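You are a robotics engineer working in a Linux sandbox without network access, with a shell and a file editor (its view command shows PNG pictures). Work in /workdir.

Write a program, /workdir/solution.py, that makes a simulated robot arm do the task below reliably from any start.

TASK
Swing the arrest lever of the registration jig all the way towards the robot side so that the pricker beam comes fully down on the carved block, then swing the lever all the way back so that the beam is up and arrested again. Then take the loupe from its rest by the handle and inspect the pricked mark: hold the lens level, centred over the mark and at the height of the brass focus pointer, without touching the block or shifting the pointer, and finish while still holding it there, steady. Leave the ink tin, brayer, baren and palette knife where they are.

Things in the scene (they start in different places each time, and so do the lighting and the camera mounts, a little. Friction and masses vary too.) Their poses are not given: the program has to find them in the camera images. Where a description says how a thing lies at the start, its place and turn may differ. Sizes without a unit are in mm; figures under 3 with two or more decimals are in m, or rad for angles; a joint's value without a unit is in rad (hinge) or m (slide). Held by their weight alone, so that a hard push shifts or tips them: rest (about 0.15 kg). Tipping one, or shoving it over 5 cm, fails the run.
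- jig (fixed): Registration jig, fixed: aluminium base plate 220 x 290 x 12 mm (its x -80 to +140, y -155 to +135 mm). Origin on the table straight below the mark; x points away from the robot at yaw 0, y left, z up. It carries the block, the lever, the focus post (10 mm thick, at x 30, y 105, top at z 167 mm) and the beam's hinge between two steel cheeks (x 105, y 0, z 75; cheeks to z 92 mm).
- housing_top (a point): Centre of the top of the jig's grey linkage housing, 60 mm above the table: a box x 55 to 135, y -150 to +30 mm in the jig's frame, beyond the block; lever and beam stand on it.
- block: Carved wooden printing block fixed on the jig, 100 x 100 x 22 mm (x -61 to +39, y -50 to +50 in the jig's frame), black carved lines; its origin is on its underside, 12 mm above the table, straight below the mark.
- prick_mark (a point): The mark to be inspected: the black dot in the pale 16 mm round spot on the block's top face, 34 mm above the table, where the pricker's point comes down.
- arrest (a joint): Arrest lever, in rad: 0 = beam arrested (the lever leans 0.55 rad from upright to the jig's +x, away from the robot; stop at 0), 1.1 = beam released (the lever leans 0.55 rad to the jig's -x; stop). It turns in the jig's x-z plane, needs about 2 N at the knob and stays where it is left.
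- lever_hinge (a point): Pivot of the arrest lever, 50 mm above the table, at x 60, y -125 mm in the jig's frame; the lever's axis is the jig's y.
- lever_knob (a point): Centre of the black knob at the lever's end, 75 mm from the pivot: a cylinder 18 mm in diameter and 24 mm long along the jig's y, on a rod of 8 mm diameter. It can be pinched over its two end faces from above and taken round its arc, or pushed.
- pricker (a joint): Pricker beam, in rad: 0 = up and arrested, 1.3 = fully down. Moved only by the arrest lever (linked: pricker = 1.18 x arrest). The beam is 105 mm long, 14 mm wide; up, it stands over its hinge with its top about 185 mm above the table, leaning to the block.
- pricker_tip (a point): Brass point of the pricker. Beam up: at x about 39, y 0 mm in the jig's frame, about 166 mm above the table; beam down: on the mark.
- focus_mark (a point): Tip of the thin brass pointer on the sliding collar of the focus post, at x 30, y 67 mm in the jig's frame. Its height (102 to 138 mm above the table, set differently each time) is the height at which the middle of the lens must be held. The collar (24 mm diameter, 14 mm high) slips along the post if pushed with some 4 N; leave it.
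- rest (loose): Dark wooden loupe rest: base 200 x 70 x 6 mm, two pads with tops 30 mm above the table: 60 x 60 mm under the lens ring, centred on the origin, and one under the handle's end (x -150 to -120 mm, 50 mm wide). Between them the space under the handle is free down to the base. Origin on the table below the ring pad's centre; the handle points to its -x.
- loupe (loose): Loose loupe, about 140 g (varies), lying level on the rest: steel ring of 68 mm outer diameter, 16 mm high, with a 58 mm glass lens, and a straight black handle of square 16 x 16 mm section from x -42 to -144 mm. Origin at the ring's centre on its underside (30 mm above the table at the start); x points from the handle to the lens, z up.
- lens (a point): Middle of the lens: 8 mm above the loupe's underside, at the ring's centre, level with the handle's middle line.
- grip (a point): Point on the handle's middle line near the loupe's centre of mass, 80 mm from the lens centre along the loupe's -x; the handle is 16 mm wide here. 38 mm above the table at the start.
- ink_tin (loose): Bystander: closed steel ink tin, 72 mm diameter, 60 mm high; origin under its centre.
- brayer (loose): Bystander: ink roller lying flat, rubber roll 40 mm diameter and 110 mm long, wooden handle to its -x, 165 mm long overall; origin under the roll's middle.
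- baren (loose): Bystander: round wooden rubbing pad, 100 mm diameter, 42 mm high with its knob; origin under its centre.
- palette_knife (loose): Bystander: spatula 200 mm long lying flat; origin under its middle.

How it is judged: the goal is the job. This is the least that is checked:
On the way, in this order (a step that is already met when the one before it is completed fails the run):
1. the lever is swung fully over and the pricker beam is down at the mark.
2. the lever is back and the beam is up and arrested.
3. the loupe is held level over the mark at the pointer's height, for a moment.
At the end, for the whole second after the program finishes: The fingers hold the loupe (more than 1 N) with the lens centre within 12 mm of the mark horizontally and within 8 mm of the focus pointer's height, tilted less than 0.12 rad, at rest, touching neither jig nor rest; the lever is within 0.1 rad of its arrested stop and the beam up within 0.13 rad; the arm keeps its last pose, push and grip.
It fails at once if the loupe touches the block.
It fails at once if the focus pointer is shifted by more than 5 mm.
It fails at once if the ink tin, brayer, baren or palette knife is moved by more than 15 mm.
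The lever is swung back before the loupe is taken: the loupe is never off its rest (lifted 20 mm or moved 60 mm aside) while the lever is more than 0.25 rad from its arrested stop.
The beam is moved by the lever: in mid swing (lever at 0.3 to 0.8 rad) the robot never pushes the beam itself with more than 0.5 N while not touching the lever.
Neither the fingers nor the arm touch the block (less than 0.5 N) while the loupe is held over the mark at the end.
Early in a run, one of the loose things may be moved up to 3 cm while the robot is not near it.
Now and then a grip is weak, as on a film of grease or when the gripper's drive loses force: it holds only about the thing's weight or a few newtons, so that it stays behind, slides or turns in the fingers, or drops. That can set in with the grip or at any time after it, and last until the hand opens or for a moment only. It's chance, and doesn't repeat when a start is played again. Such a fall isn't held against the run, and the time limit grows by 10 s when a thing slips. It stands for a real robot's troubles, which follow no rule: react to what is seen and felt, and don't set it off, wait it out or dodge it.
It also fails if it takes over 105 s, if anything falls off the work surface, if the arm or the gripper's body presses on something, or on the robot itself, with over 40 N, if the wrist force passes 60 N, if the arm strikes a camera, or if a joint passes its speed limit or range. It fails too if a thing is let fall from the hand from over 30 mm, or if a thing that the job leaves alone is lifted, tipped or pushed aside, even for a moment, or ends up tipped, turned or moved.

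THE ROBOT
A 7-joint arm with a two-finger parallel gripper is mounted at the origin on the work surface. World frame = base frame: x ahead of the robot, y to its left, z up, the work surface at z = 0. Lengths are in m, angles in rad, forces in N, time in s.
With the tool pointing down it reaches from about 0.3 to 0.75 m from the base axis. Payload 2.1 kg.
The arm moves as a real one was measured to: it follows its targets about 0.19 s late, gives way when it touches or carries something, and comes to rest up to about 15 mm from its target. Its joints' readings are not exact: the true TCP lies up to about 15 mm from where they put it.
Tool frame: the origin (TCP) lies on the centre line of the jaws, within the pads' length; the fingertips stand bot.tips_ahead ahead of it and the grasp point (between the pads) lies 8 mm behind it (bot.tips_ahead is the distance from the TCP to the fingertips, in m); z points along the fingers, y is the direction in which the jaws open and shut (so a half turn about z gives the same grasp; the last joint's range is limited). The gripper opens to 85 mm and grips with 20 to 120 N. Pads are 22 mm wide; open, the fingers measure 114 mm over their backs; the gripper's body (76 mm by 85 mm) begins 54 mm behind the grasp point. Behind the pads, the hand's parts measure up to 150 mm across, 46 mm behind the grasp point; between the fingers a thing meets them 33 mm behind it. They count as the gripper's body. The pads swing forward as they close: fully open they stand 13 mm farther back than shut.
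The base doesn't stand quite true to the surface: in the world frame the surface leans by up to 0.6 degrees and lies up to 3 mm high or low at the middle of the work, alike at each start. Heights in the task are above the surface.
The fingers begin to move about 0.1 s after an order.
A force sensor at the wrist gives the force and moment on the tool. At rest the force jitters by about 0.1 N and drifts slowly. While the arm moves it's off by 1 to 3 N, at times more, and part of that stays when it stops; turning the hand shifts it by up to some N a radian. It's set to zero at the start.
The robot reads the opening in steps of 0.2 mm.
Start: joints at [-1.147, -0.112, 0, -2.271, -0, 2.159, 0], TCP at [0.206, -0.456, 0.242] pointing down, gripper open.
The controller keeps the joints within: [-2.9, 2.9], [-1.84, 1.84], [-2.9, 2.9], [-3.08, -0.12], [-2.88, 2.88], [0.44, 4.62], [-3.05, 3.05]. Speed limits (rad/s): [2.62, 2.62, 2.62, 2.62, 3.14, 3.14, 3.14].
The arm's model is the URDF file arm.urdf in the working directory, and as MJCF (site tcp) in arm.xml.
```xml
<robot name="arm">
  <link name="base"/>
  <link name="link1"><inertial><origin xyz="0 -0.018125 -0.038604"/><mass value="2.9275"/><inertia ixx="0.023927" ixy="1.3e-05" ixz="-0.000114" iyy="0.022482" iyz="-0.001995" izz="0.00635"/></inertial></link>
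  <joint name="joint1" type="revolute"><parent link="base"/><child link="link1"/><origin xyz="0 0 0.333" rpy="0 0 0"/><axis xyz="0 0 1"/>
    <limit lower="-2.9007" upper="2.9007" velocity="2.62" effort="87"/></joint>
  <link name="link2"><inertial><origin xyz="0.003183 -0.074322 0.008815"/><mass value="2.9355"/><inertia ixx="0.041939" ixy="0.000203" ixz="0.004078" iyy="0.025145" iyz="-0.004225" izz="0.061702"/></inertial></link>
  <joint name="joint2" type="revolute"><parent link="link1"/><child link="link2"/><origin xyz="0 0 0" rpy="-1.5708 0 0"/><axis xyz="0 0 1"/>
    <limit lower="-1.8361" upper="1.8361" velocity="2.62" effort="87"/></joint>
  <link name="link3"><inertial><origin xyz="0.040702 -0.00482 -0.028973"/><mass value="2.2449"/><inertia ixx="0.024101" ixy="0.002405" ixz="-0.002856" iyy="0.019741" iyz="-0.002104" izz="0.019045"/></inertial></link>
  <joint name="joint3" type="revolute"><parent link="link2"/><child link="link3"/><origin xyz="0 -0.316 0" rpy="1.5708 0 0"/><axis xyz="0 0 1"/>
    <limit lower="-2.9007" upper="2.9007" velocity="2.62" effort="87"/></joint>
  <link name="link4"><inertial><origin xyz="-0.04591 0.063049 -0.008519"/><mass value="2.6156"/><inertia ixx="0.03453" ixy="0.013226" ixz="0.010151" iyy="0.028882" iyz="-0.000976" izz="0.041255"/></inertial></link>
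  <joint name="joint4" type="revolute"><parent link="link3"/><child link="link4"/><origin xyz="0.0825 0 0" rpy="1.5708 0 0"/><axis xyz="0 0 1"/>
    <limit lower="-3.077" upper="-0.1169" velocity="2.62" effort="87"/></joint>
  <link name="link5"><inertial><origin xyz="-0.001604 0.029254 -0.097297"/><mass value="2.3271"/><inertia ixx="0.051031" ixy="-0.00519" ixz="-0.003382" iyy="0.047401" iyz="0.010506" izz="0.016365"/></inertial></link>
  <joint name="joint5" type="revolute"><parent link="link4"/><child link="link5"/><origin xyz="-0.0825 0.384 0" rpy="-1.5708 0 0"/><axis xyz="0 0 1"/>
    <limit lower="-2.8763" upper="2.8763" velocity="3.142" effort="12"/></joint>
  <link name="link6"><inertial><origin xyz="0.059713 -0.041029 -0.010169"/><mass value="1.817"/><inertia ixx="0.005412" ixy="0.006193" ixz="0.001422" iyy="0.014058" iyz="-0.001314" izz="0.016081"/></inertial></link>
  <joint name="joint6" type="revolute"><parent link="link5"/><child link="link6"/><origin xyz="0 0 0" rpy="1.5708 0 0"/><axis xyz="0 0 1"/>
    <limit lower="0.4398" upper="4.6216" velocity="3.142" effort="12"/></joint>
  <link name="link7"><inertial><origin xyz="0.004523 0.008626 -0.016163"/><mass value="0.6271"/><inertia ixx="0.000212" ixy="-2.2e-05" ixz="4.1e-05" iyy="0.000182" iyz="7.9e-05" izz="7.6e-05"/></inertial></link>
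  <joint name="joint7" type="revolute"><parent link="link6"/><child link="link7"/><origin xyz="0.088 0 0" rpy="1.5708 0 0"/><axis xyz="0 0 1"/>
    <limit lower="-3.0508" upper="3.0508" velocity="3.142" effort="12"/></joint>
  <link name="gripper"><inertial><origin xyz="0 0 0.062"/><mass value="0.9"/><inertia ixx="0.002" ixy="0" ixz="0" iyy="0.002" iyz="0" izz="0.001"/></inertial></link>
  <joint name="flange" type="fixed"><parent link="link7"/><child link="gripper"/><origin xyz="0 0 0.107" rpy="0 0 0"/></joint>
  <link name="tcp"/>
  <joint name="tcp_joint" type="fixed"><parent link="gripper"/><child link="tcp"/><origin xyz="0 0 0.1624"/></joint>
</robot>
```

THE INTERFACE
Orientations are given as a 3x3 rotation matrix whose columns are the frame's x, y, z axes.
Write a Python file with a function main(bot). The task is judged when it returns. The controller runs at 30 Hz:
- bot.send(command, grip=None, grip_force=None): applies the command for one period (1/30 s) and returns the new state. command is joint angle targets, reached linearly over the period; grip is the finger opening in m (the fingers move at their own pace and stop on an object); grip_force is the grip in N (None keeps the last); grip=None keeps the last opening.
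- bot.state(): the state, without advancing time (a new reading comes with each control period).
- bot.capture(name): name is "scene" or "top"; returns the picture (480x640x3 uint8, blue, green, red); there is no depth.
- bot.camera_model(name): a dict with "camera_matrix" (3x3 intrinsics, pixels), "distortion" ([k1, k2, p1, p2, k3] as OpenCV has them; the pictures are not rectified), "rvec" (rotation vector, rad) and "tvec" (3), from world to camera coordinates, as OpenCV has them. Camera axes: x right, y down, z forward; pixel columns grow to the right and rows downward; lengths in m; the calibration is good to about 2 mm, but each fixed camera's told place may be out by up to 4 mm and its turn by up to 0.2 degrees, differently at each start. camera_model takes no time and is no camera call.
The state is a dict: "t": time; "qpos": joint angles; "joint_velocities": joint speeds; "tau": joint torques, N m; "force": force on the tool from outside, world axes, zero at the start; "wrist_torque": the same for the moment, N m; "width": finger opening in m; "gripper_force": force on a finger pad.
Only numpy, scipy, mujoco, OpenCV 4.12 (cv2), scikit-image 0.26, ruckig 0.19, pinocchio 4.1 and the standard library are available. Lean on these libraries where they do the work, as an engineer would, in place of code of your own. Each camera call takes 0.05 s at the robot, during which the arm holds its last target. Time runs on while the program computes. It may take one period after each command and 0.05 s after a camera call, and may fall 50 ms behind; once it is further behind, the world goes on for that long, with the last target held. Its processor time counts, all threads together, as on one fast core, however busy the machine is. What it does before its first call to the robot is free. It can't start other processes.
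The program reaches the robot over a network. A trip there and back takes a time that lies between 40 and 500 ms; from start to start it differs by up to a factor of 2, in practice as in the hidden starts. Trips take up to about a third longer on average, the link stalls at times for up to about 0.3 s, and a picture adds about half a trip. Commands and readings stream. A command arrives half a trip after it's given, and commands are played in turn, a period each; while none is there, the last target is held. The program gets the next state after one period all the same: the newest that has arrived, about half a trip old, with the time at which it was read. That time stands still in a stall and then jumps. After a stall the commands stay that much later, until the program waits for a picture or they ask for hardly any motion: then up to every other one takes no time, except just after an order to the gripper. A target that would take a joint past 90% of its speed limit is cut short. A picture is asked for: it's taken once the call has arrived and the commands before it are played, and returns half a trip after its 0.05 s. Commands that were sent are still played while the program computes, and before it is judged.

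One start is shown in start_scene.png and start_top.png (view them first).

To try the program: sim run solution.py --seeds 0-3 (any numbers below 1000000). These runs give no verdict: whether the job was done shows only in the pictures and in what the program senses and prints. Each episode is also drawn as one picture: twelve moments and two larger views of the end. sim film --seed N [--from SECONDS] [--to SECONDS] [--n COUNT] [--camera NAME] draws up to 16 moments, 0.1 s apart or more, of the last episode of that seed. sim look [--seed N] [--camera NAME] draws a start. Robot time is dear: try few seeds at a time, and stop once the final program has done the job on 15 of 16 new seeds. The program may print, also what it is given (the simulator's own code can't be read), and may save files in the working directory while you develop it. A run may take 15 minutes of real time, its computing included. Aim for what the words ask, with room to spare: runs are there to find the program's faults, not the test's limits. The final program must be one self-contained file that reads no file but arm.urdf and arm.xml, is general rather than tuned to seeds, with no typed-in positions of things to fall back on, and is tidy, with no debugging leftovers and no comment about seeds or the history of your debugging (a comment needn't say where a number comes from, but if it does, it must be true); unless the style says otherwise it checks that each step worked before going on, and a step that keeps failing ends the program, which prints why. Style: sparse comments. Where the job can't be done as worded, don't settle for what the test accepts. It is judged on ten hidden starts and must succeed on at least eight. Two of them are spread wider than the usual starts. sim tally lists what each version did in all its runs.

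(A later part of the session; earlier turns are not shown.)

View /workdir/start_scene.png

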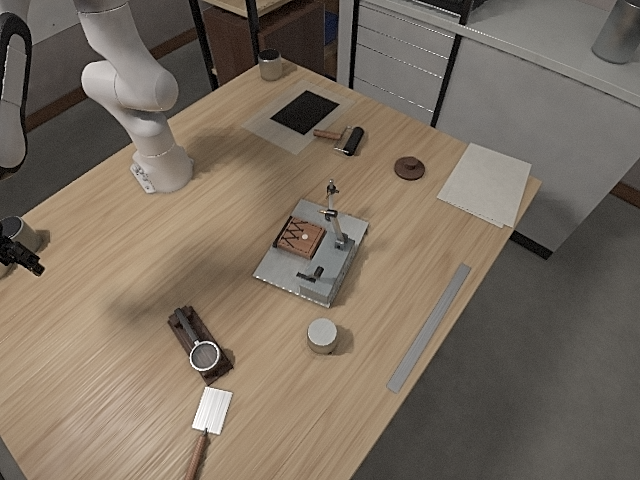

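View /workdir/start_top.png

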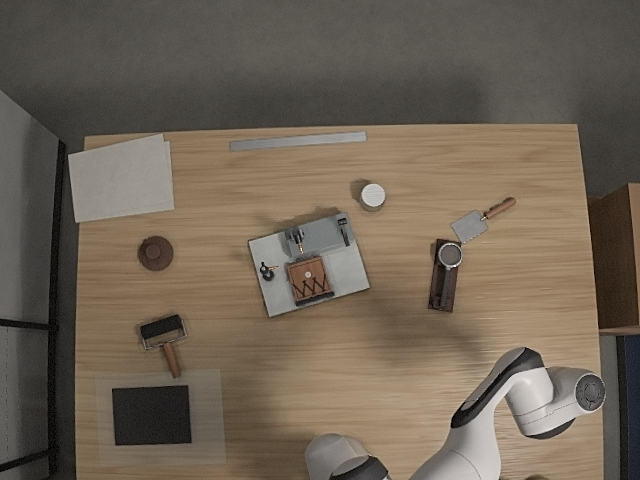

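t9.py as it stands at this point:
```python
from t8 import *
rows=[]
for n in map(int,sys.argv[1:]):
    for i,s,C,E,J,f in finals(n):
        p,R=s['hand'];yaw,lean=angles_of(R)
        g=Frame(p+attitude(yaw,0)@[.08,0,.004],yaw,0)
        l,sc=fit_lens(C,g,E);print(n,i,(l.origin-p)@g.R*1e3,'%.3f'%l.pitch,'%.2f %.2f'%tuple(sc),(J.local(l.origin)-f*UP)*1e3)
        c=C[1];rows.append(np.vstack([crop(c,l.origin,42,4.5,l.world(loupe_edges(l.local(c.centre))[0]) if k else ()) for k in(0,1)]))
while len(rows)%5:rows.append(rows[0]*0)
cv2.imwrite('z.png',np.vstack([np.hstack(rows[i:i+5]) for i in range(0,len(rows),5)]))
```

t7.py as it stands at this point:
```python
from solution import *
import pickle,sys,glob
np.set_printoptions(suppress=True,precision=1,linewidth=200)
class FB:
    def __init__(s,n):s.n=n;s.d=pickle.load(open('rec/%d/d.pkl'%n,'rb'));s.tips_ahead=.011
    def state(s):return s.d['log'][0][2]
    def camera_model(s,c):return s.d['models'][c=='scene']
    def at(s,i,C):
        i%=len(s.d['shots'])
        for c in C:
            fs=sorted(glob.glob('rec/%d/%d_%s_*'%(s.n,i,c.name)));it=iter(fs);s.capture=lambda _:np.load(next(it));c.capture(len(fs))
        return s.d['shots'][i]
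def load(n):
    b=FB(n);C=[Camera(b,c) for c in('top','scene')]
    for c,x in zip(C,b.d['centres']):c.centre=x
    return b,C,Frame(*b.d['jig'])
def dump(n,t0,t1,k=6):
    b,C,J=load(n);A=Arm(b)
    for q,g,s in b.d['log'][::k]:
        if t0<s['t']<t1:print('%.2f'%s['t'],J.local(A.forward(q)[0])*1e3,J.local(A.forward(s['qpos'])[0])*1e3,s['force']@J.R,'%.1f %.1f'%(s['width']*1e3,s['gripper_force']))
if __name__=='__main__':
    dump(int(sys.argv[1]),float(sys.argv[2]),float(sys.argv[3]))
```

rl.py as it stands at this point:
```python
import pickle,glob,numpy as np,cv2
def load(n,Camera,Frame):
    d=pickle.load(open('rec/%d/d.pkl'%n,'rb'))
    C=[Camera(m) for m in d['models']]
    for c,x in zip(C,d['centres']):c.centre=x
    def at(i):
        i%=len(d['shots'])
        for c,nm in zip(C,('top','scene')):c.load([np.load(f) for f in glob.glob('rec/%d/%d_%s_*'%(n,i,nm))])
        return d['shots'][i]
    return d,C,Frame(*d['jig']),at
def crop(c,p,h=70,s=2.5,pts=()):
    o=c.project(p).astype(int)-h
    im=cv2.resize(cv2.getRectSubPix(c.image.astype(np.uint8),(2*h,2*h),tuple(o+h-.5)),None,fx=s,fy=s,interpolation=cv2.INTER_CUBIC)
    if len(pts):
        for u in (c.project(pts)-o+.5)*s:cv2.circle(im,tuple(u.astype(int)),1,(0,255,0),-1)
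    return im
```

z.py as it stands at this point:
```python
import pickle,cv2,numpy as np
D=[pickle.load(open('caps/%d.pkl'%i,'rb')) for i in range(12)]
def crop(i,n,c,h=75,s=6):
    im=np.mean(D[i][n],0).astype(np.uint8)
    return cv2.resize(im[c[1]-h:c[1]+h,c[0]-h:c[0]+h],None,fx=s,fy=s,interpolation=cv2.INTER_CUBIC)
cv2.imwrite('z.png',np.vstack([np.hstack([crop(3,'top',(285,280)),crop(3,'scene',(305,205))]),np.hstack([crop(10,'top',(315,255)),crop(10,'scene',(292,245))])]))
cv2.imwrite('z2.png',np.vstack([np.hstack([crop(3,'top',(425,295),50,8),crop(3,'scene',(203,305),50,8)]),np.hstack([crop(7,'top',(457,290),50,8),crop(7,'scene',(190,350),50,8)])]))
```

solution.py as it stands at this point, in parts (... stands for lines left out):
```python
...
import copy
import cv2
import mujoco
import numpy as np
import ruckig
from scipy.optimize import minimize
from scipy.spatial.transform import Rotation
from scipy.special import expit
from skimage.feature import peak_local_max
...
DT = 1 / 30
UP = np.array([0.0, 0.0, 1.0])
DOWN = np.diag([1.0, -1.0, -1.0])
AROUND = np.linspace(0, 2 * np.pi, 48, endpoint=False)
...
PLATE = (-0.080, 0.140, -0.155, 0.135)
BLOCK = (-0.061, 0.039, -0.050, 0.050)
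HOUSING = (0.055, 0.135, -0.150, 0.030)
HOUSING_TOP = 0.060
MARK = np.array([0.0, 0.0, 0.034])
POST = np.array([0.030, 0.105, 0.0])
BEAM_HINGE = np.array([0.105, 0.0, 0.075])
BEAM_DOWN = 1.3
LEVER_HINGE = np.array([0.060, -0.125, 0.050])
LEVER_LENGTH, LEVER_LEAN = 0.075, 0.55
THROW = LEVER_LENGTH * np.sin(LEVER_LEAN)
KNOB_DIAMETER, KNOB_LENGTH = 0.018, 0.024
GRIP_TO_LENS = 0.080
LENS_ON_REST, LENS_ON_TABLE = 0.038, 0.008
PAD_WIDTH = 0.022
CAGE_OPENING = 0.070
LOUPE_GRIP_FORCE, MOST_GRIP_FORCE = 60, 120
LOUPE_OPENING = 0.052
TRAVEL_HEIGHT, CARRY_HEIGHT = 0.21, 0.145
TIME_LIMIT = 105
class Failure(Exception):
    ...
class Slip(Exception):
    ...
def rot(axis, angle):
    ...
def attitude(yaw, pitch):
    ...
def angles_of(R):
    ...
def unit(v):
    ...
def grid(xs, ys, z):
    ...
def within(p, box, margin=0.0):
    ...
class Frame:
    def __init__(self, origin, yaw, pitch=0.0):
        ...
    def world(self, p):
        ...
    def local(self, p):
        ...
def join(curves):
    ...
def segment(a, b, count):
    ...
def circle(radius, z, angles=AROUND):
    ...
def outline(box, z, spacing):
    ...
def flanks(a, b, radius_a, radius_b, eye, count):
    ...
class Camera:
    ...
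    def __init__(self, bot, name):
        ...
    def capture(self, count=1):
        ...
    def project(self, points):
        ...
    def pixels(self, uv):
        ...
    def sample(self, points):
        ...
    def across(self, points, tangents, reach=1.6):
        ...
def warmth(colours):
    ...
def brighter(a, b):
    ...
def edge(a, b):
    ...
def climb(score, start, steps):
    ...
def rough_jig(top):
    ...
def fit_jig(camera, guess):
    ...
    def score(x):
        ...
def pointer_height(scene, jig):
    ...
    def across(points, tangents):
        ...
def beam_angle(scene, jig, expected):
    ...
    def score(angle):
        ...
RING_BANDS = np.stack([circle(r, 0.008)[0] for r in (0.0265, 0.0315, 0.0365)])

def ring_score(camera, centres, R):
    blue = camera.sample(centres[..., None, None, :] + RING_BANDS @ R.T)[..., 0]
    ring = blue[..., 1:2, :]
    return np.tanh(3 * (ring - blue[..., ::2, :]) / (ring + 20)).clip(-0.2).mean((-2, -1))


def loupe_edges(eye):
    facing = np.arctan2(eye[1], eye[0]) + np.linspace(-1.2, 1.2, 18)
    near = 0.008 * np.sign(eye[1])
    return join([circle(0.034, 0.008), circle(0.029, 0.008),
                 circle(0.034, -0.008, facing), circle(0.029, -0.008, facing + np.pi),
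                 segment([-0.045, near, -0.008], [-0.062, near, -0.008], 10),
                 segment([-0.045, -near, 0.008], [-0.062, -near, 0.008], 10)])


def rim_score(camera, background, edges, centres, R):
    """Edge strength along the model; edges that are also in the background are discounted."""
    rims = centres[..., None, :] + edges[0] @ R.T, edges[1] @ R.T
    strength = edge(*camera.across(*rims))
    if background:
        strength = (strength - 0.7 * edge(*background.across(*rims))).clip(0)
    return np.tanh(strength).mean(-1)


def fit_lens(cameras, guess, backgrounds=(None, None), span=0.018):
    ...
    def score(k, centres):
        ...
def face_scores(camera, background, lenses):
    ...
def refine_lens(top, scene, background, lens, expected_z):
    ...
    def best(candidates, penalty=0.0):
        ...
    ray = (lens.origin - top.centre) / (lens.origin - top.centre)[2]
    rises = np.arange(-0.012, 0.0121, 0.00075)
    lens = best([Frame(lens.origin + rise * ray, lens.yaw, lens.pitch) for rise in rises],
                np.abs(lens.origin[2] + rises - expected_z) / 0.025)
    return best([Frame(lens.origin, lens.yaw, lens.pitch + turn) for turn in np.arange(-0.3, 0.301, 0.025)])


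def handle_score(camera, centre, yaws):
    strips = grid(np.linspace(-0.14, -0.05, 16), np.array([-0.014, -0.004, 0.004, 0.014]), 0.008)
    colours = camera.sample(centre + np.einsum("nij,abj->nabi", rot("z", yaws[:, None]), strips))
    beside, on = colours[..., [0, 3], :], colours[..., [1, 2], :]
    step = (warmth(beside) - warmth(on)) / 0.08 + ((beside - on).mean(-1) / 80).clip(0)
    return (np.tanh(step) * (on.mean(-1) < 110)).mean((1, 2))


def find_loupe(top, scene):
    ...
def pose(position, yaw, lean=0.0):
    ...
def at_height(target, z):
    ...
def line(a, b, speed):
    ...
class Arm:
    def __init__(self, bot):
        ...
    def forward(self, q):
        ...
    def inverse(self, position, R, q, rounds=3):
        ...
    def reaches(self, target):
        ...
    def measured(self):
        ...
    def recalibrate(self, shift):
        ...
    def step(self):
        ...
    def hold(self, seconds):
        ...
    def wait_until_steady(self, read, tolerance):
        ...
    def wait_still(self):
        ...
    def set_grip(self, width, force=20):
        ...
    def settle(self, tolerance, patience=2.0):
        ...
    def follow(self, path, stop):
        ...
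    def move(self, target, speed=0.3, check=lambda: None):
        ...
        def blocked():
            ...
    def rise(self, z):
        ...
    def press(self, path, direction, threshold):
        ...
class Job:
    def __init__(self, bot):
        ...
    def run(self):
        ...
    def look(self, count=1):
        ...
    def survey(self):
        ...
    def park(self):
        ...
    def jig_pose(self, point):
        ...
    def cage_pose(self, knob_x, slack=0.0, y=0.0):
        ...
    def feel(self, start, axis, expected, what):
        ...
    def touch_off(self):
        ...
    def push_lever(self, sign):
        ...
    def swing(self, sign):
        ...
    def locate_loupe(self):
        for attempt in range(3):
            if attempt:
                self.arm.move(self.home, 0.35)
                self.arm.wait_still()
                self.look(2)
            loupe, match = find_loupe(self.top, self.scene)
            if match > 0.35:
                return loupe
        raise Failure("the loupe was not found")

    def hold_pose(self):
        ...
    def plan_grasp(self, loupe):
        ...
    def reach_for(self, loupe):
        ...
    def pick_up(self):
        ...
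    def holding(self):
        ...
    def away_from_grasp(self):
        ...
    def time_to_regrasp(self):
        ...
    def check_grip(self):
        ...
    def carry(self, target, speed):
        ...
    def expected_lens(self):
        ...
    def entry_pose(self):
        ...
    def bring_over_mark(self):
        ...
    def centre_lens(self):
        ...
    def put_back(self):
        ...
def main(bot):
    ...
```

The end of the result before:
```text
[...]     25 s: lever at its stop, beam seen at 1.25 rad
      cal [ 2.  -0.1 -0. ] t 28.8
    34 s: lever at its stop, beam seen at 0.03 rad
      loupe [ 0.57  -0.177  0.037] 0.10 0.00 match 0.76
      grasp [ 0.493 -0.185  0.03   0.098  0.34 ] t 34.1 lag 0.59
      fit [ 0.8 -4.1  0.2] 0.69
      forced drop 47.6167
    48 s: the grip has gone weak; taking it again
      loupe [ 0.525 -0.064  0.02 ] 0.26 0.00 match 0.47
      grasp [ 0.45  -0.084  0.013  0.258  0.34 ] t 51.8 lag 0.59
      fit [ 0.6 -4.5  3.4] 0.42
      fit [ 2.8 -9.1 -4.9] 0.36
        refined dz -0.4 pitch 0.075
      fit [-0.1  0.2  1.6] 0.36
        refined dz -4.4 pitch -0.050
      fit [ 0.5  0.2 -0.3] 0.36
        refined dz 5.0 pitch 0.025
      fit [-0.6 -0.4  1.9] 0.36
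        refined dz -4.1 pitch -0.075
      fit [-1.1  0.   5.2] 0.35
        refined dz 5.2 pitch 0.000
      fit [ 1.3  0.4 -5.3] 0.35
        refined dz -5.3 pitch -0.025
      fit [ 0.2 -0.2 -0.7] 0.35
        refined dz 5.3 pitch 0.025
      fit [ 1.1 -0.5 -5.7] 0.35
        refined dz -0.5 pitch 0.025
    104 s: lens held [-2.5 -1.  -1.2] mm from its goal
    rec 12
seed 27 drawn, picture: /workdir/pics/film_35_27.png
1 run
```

```bash
cd /workdir; python t9.py 12 ; python - <<'E'
from t7 import *
from rl import crop
r=[]
for n,i,p in ((11,2,[.38,-.25,.03]),(11,4,[.5,0,.03]),(12,4,[.5,-.06,.03])):
    b,C,J=load(n);b.at(i,C);r.append(np.vstack([crop(c,np.array(p),120,2.3) for c in C]))
cv2.imwrite('z2.png',np.hstack(r))
E
```

View /workdir/z.png

View /workdir/z2.png

```text
Traceback (most recent call last):
  File "/workdir/t9.py", line 7, in <module>
    l,sc=fit_lens(C,g,E);print(n,i,(l.origin-p)@g.R*1e3,'%.3f'%l.pitch,'%.2f %.2f'%tuple(sc),(J.local(l.origin)-f*UP)*1e3)
                                                                                   ~~~~~^^^^
TypeError: 'numpy.float32' object is not iterable
```

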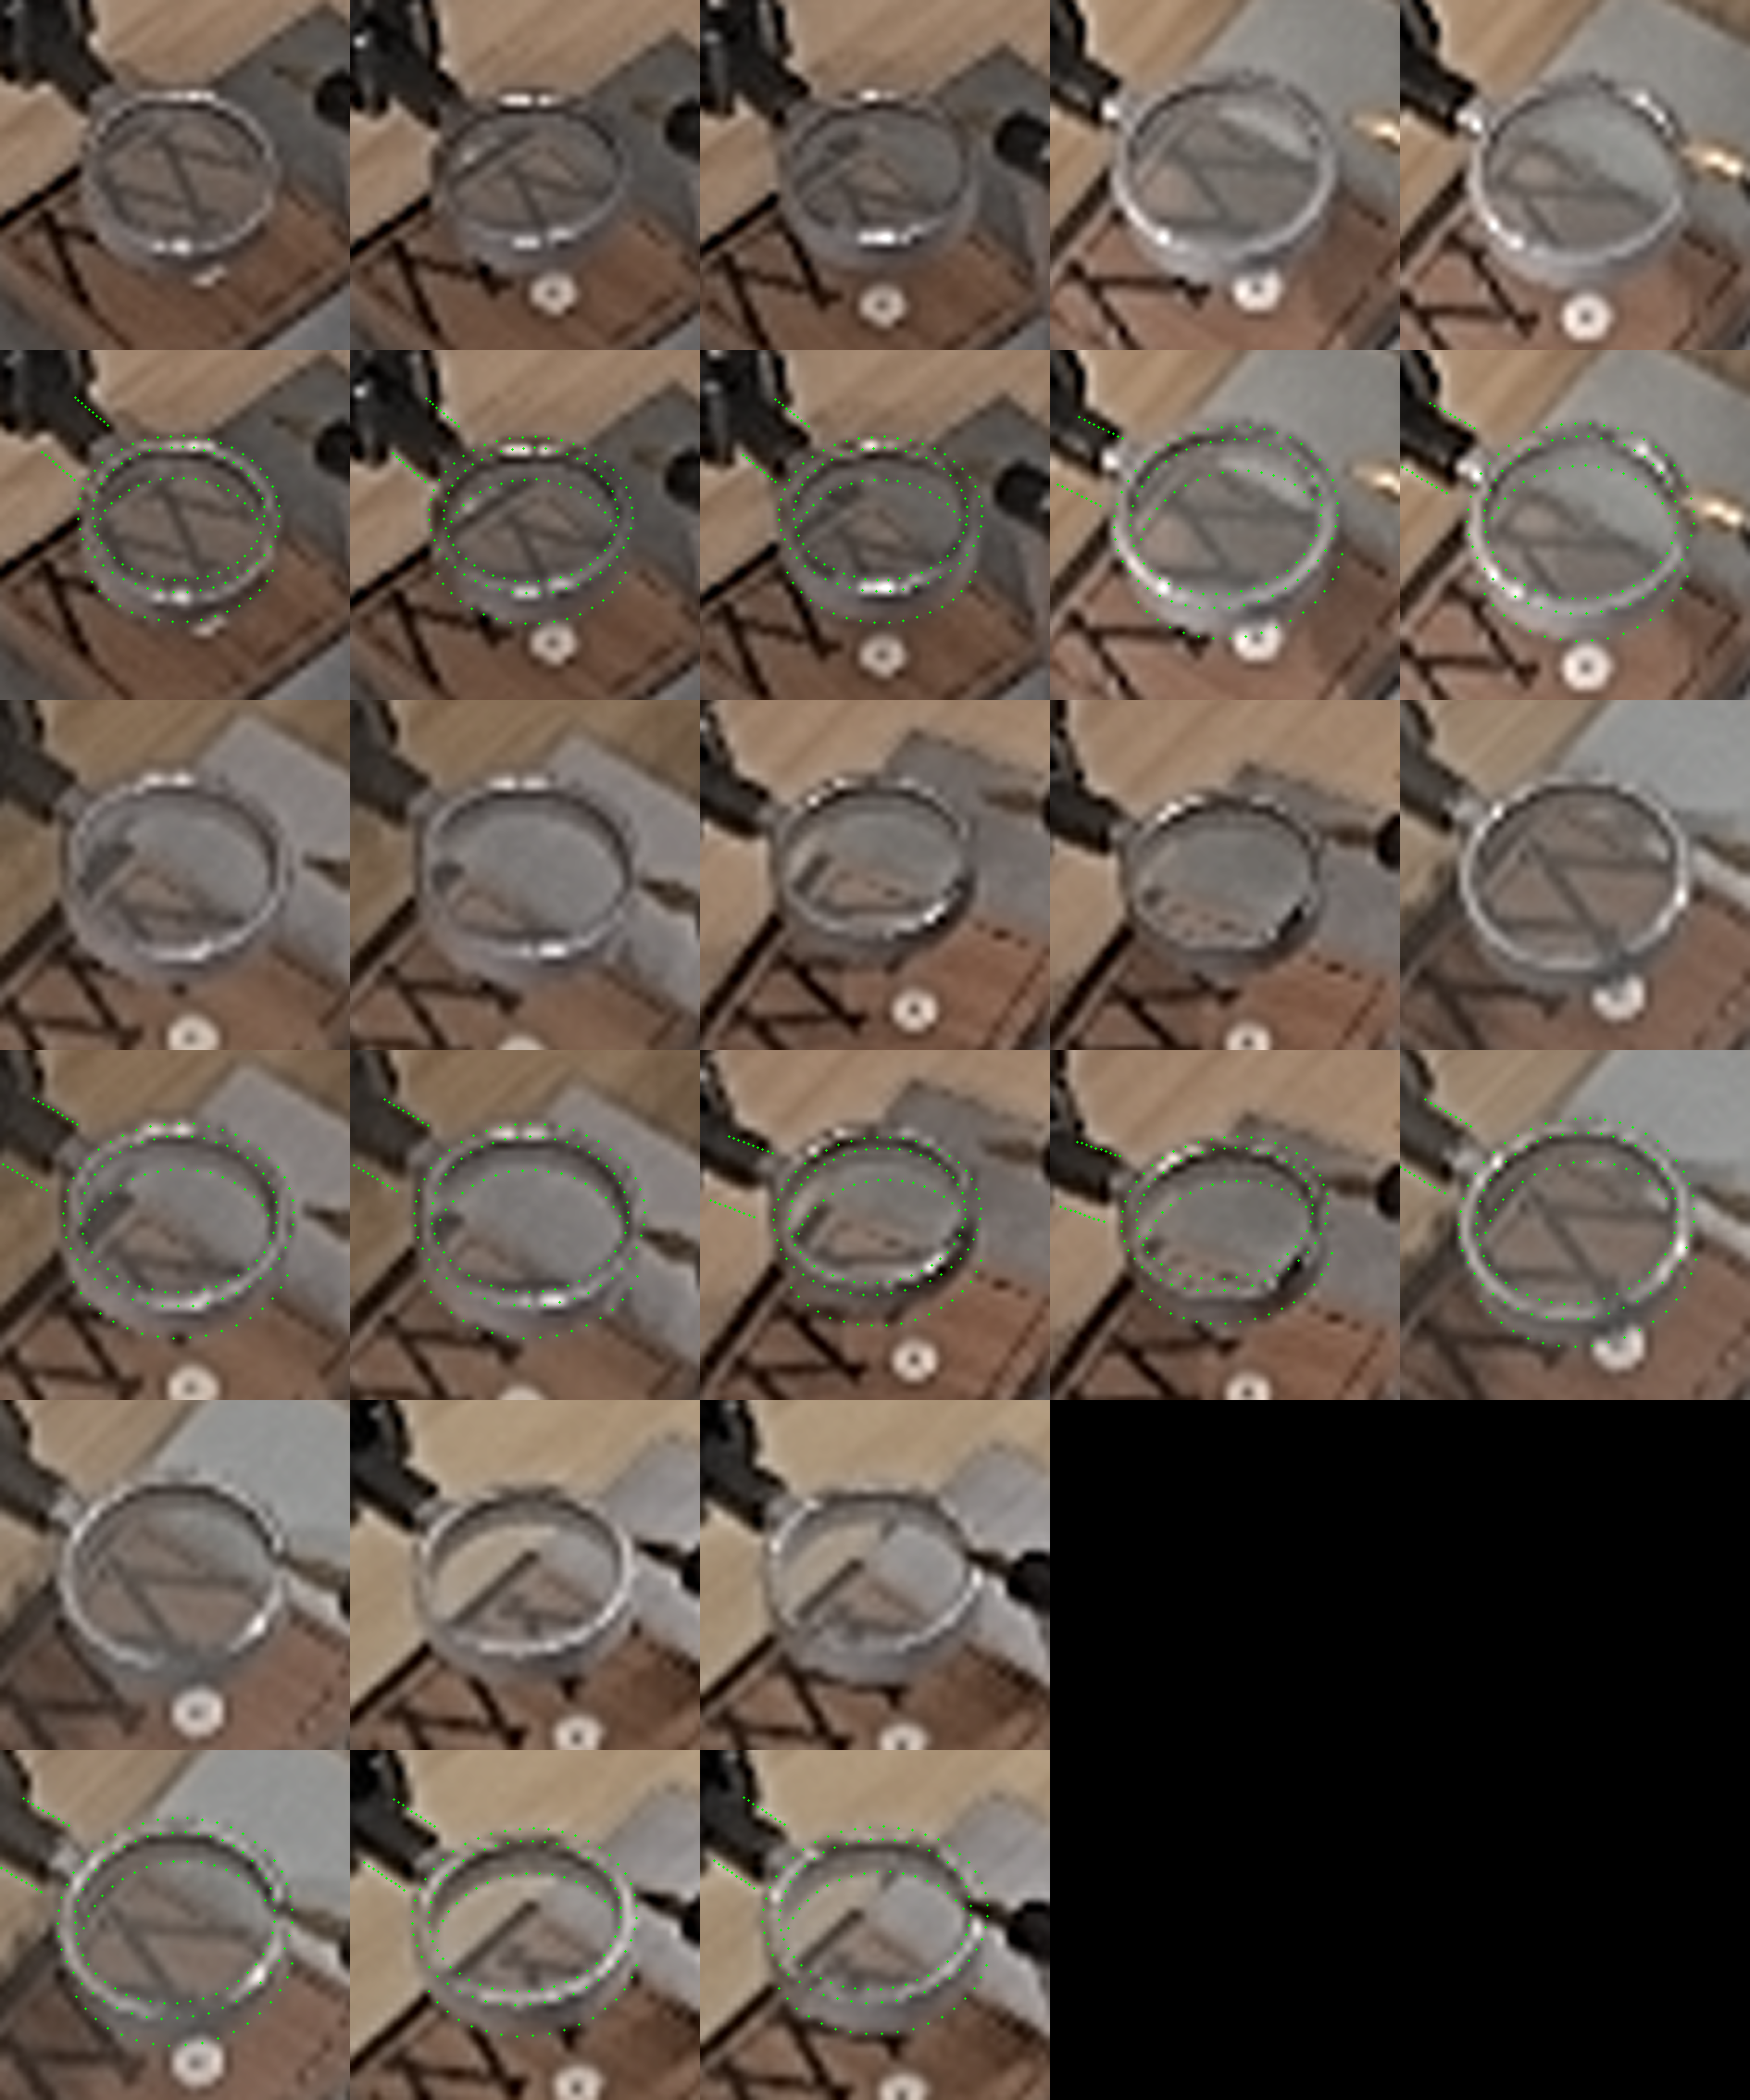

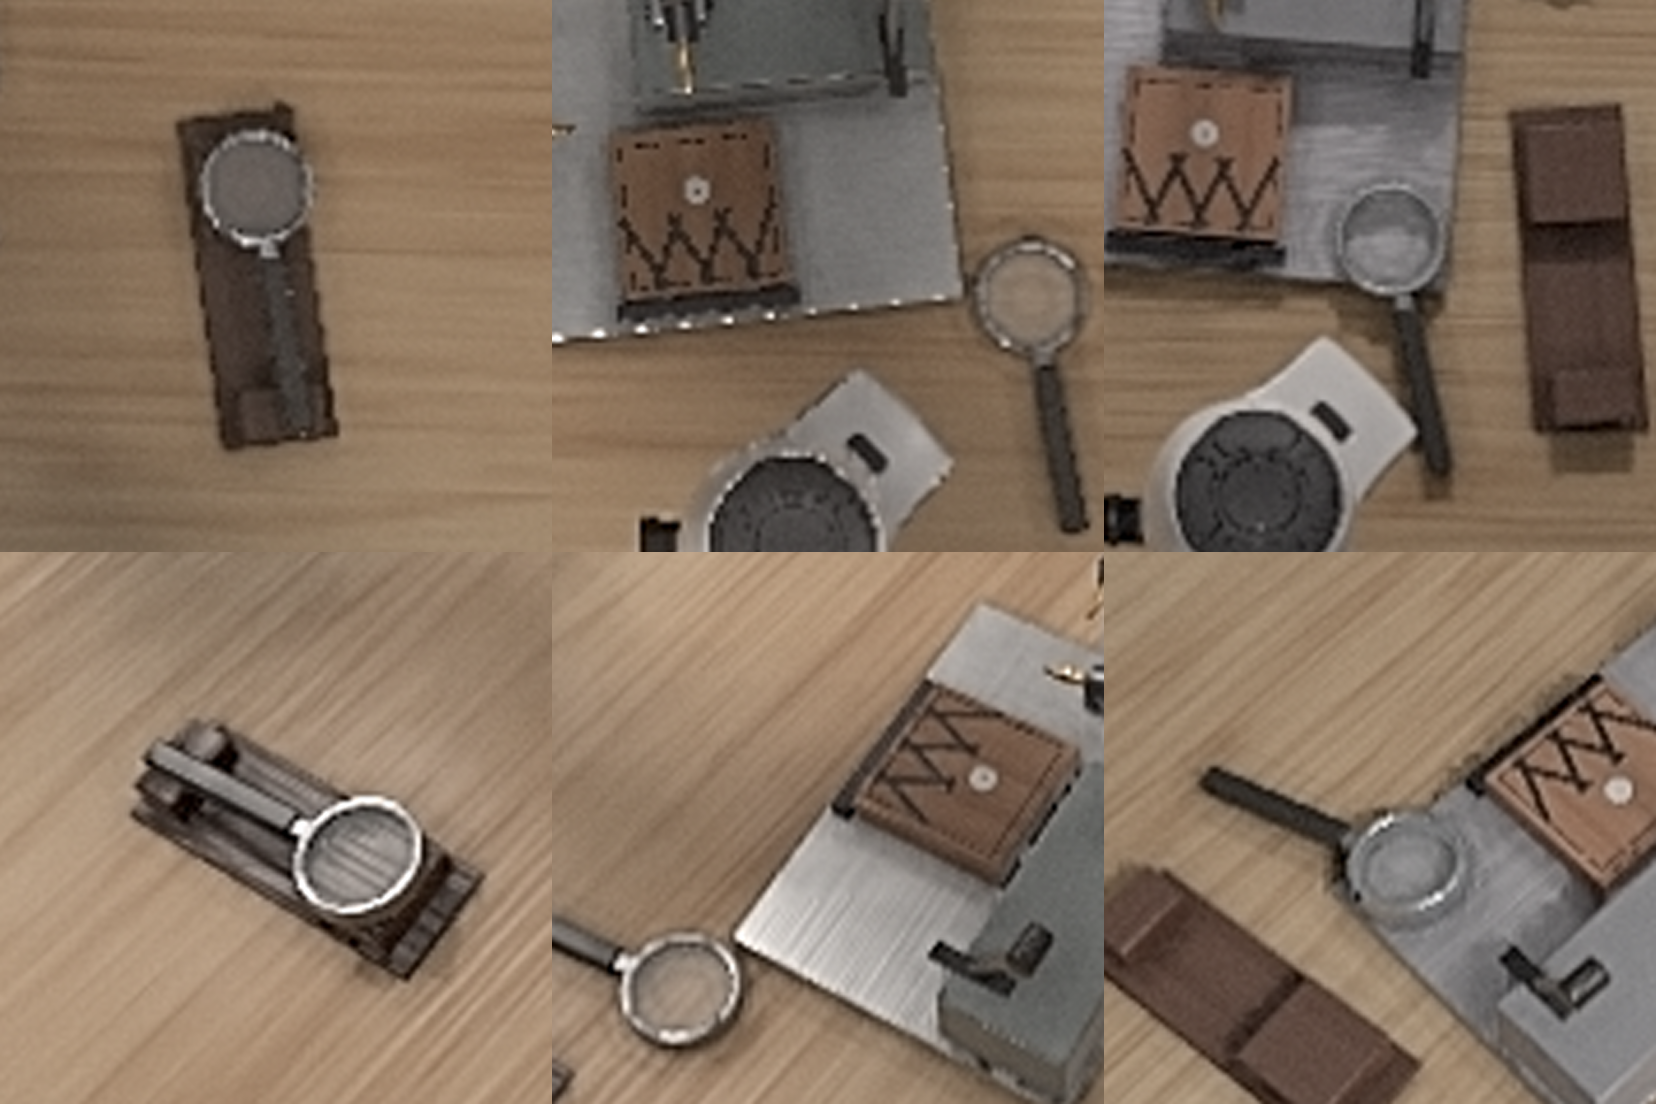

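```bash
cd /workdir; python - <<'E'
s=open('solution.py').read()
def rep(a,b):
    global s
    assert s.count(a)==1,(s.count(a),a)
    s=s.replace(a,b)
def between(a,b,new):
    global s
    i=s.index(a);j=s.index(b,i);s=s[:i]+new+s[j:]
between("def loupe_edges","def rim_score",'''def ring_edges(eye):
    facing = np.arctan2(eye[1], eye[0]) + np.linspace(-1.2, 1.2, 18)
    return join([circle(0.034, 0.008), circle(0.029, 0.008),
                 circle(0.034, -0.008, facing), circle(0.029, -0.008, facing + np.pi)])


def handle_edges(eye, end, count):
    near = 0.008 * np.sign(eye[1])
    return join([segment([-0.045, y, z], [end, y, z], count) for y, z in ((near, -0.008), (-near, 0.008))])


def loupe_edges(eye):
    """The edges that the hand leaves in view."""
    return join([ring_edges(eye), handle_edges(eye, -0.062, 10)])


''')
between("def handle_score","# Motion",'''def round_things(top, count):
    """Points on the top camera's rays through the likeliest rings of the loupe's size."""
    cell = 0.002
    points = grid(np.arange(0.15, 0.9, cell), np.arange(-0.75, 0.45, cell), 0.035)
    view = np.log(top.sample(points)[..., 0] + 20)
    gradient = cv2.Sobel(view, -1, 0, 1) + 1j * cv2.Sobel(view, -1, 1, 0)
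    doubled = np.tanh(np.abs(gradient) / 0.8) * np.exp(2j * np.angle(gradient))
    span = np.arange(-19, 20) * cell
    offset = span[:, None] + 1j * span
    kernel = (np.abs(np.abs(offset) - 0.0315) < 0.005) * np.exp(2j * np.angle(offset))
    votes = sum(cv2.filter2D(part(doubled).astype(np.float32), -1, part(kernel)) for part in (np.real, np.imag))
    return [points[i, j] for i, j in peak_local_max(votes, min_distance=6, num_peaks=count)]


def handle_score(camera, loupe):
    """Edges along the handle, and a surface that is darker or greyer than its surroundings."""
    edges = handle_edges(loupe.local(camera.centre), -0.14, 24)
    strips = grid(np.linspace(-0.14, -0.05, 16), np.array([-0.015, -0.004, 0.004, 0.015]), 0.006)
    colours = camera.sample(loupe.world(strips))
    beside, on = colours[:, [0, 3]], colours[:, [1, 2]]
    surface = np.tanh((warmth(beside) - warmth(on)) / 0.08 + brighter(beside, on).clip(0) / 2).mean()
    return (rim_score(camera, None, edges, loupe.origin, loupe.R) + surface) / 2


def find_loupe(cameras):
    """The loupe's frame at the lens, wherever it lies, and the weaker of its ring's and handle's matches."""
    level = np.eye(3)

    def ring(centres):
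        return sum(rim_score(c, None, e, centres, level) + 0.5 * ring_score(c, centres, level)
                   for c, e in zip(cameras, edges)) / 3

    def handle(yaw, pitch=0.0):
        loupe = Frame(centre, yaw, pitch)
        return sum(handle_score(c, loupe) for c in cameras) / 2

    found = []
    for point in round_things(cameras[0], 5):
        edges = [ring_edges(c.centre - point) for c in cameras]
        ray = (point - cameras[0].centre) / (point - cameras[0].centre)[2]
        centres = point + np.arange(-0.03, 0.05, 0.002)[:, None] * ray - 0.008 * UP
        centre, ring_match = climb(ring, centres[ring(centres).argmax()], [0.002] * 3)
        yaw = max(np.arange(-np.pi, np.pi, 0.08), key=handle)
        start = max((np.array([yaw + a, b]) for a in (-0.06, 0, 0.06) for b in np.arange(-0.3, 0.5, 0.1)),
                    key=lambda x: handle(*x))
        angles, handle_match = climb(lambda x: handle(*x), start, [0.02, 0.04])
        found.append((Frame(centre, *angles), min(ring_match, handle_match)))
    DBG[:]=found
    return max(found, key=lambda f: f[1])


DBG=[]
''')
rep("find_loupe(self.top, self.scene)","find_loupe(self.cameras)")
open('solution.py','w').write(s)
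E
cat > t12.py <<'E'
from t7 import *
import time,solution
def rep(tag,C):
    t=time.time();l,m=find_loupe(C);print(tag,(l.origin*1e3).round(),'yaw %.2f pitch %.2f match %.2f next %.2f  %.2fs'%(l.yaw,l.pitch,m,sorted(f[1] for f in solution.DBG)[-2],time.time()-t))
class CB:
    def __init__(s,i):s.d=pickle.load(open('caps/%d.pkl'%i,'rb'))
    def camera_model(s,n):return s.d[n+'_m']
    def capture(s,n):return s.d[n][0]
def cap(i):
    b=CB(i);C=[Camera(b,n) for n in('top','scene')]
    for c in C:c.capture()
    a=fit_jig(C[0],rough_jig(C[0])[0])[0];bb=fit_jig(C[1],a)[0];sh=np.r_[(bb-a)[:2]/2,0];C[0].centre+=sh;C[1].centre-=sh
    return C
if __name__=='__main__':
  for i in range(12):rep('cap%d'%i,cap(i))
  for n,i in [(k,2) for k in range(5,13)]+[(11,4),(11,5),(12,4)]:
    b,C,J=load(n);b.at(i,C);rep('rec%d/%d'%(n,i),C)
E
OMP_NUM_THREADS=1 python t12.py
sed -i "s/l,sc=fit_lens(C,g,E);print.*/l,sc=fit_lens(C,g,E);z0=l.origin[2];l=refine_lens(*C,E[1],l,l.origin[2]);print(n,i,(l.origin-p)@g.R*1e3,'%.1f %.3f %.2f'%((z0-l.origin[2])*1e3,l.pitch,sc),(J.local(l.origin)-f*UP)*1e3)/" t9.py; python t9.py 12
```

View /workdir/z.png

```text
cap0 [ 473. -408.   33.] yaw 0.21 pitch 0.19 match 0.60 next 0.26  0.74s
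cap1 [ 556. -172.   38.] yaw 0.24 pitch -0.05 match 0.65 next 0.29  0.78s
cap2 [ 607. -212.   36.] yaw 0.07 pitch 0.00 match 0.67 next 0.26  0.71s
cap3 [ 480. -221.   36.] yaw 0.42 pitch -0.03 match 0.70 next 0.25  0.82s
cap4 [ 536. -298.   31.] yaw 0.60 pitch 0.02 match 0.59 next 0.30  0.74s
cap5 [ 525. -323.   30.] yaw -0.66 pitch 0.12 match 0.69 next 0.40  0.81s
cap6 [ 527. -176.   38.] yaw 0.21 pitch 0.01 match 0.50 next 0.23  0.70s
cap7 [ 520. -323.   37.] yaw 0.09 pitch 0.06 match 0.68 next 0.24  0.79s
cap8 [ 483. -405.   37.] yaw -0.67 pitch 0.03 match 0.64 next 0.31  0.70s
cap9 [ 631. -342.   30.] yaw -0.89 pitch -0.04 match 0.75 next 0.39  0.78s
cap10 [ 450. -376.   34.] yaw -0.56 pitch -0.10 match 0.51 next 0.34  0.78s
cap11 [ 608. -342.   38.] yaw -0.51 pitch 0.27 match 0.59 next 0.37  0.77s
rec5/2 [ 528. -265.   38.] yaw 0.41 pitch -0.03 match 0.52 next 0.33  0.69s
rec6/2 [ 557. -292.   36.] yaw 0.24 pitch -0.04 match 0.59 next 0.23  0.78s
rec7/2 [ 556. -347.   37.] yaw -0.35 pitch 0.19 match 0.61 next 0.23  0.77s
rec8/2 [ 554. -269.   34.] yaw -0.62 pitch 0.03 match 0.81 next 0.41  0.79s
rec9/2 [ 633. -277.   39.] yaw 0.45 pitch 0.02 match 0.73 next 0.31  0.90s
rec10/2 [ 549. -188.   39.] yaw -0.58 pitch 0.21 match 0.58 next 0.26  0.76s
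rec11/2 [ 433. -236.   35.] yaw 0.16 pitch 0.04 match 0.53 next 0.19  0.72s
rec12/2 [ 570. -177.   37.] yaw 0.10 pitch -0.04 match 0.65 next 0.42  0.76s
rec11/4 [ 492. -124.    7.] yaw 0.18 pitch 0.02 match 0.63 next 0.29  0.75s
rec11/5 [ 492. -124.    6.] yaw 0.19 pitch 0.02 match 0.62 next 0.28  0.78s
rec12/4 [525. -64.  23.] yaw 0.23 pitch 0.16 match 0.44 next 0.43  0.77s
12 6 [79.  -9.1  5.5] -4.5 0.075 0.36 [ 2.7 -9.7  0.1]
12 7 [80.  -8.9  1.1] -0.0 -0.025 0.38 [ 2.  -0.5 -4.4]
12 8 [79.  -9.   7.2] 0.0 0.000 0.38 [1.9 0.3 7.4]
12 9 [79.1 -9.2  7.2] 0.0 0.000 0.36 [-3.6 -0.1  0.3]
12 10 [78.9 -9.1  7. ] 0.0 0.000 0.36 [-0.6  0.5  5.1]
12 11 [79.9 -8.8  2.1] 5.2 0.000 0.32 [ 1.   0.4 -5.8]
12 12 [80.4 -8.6  2.8] -0.8 -0.050 0.34 [ 4.1 -0.9  2. ]
12 13 [79.5 -9.4  6.4] -5.3 0.025 0.35 [-2.4 -1.5 -1.6]
```

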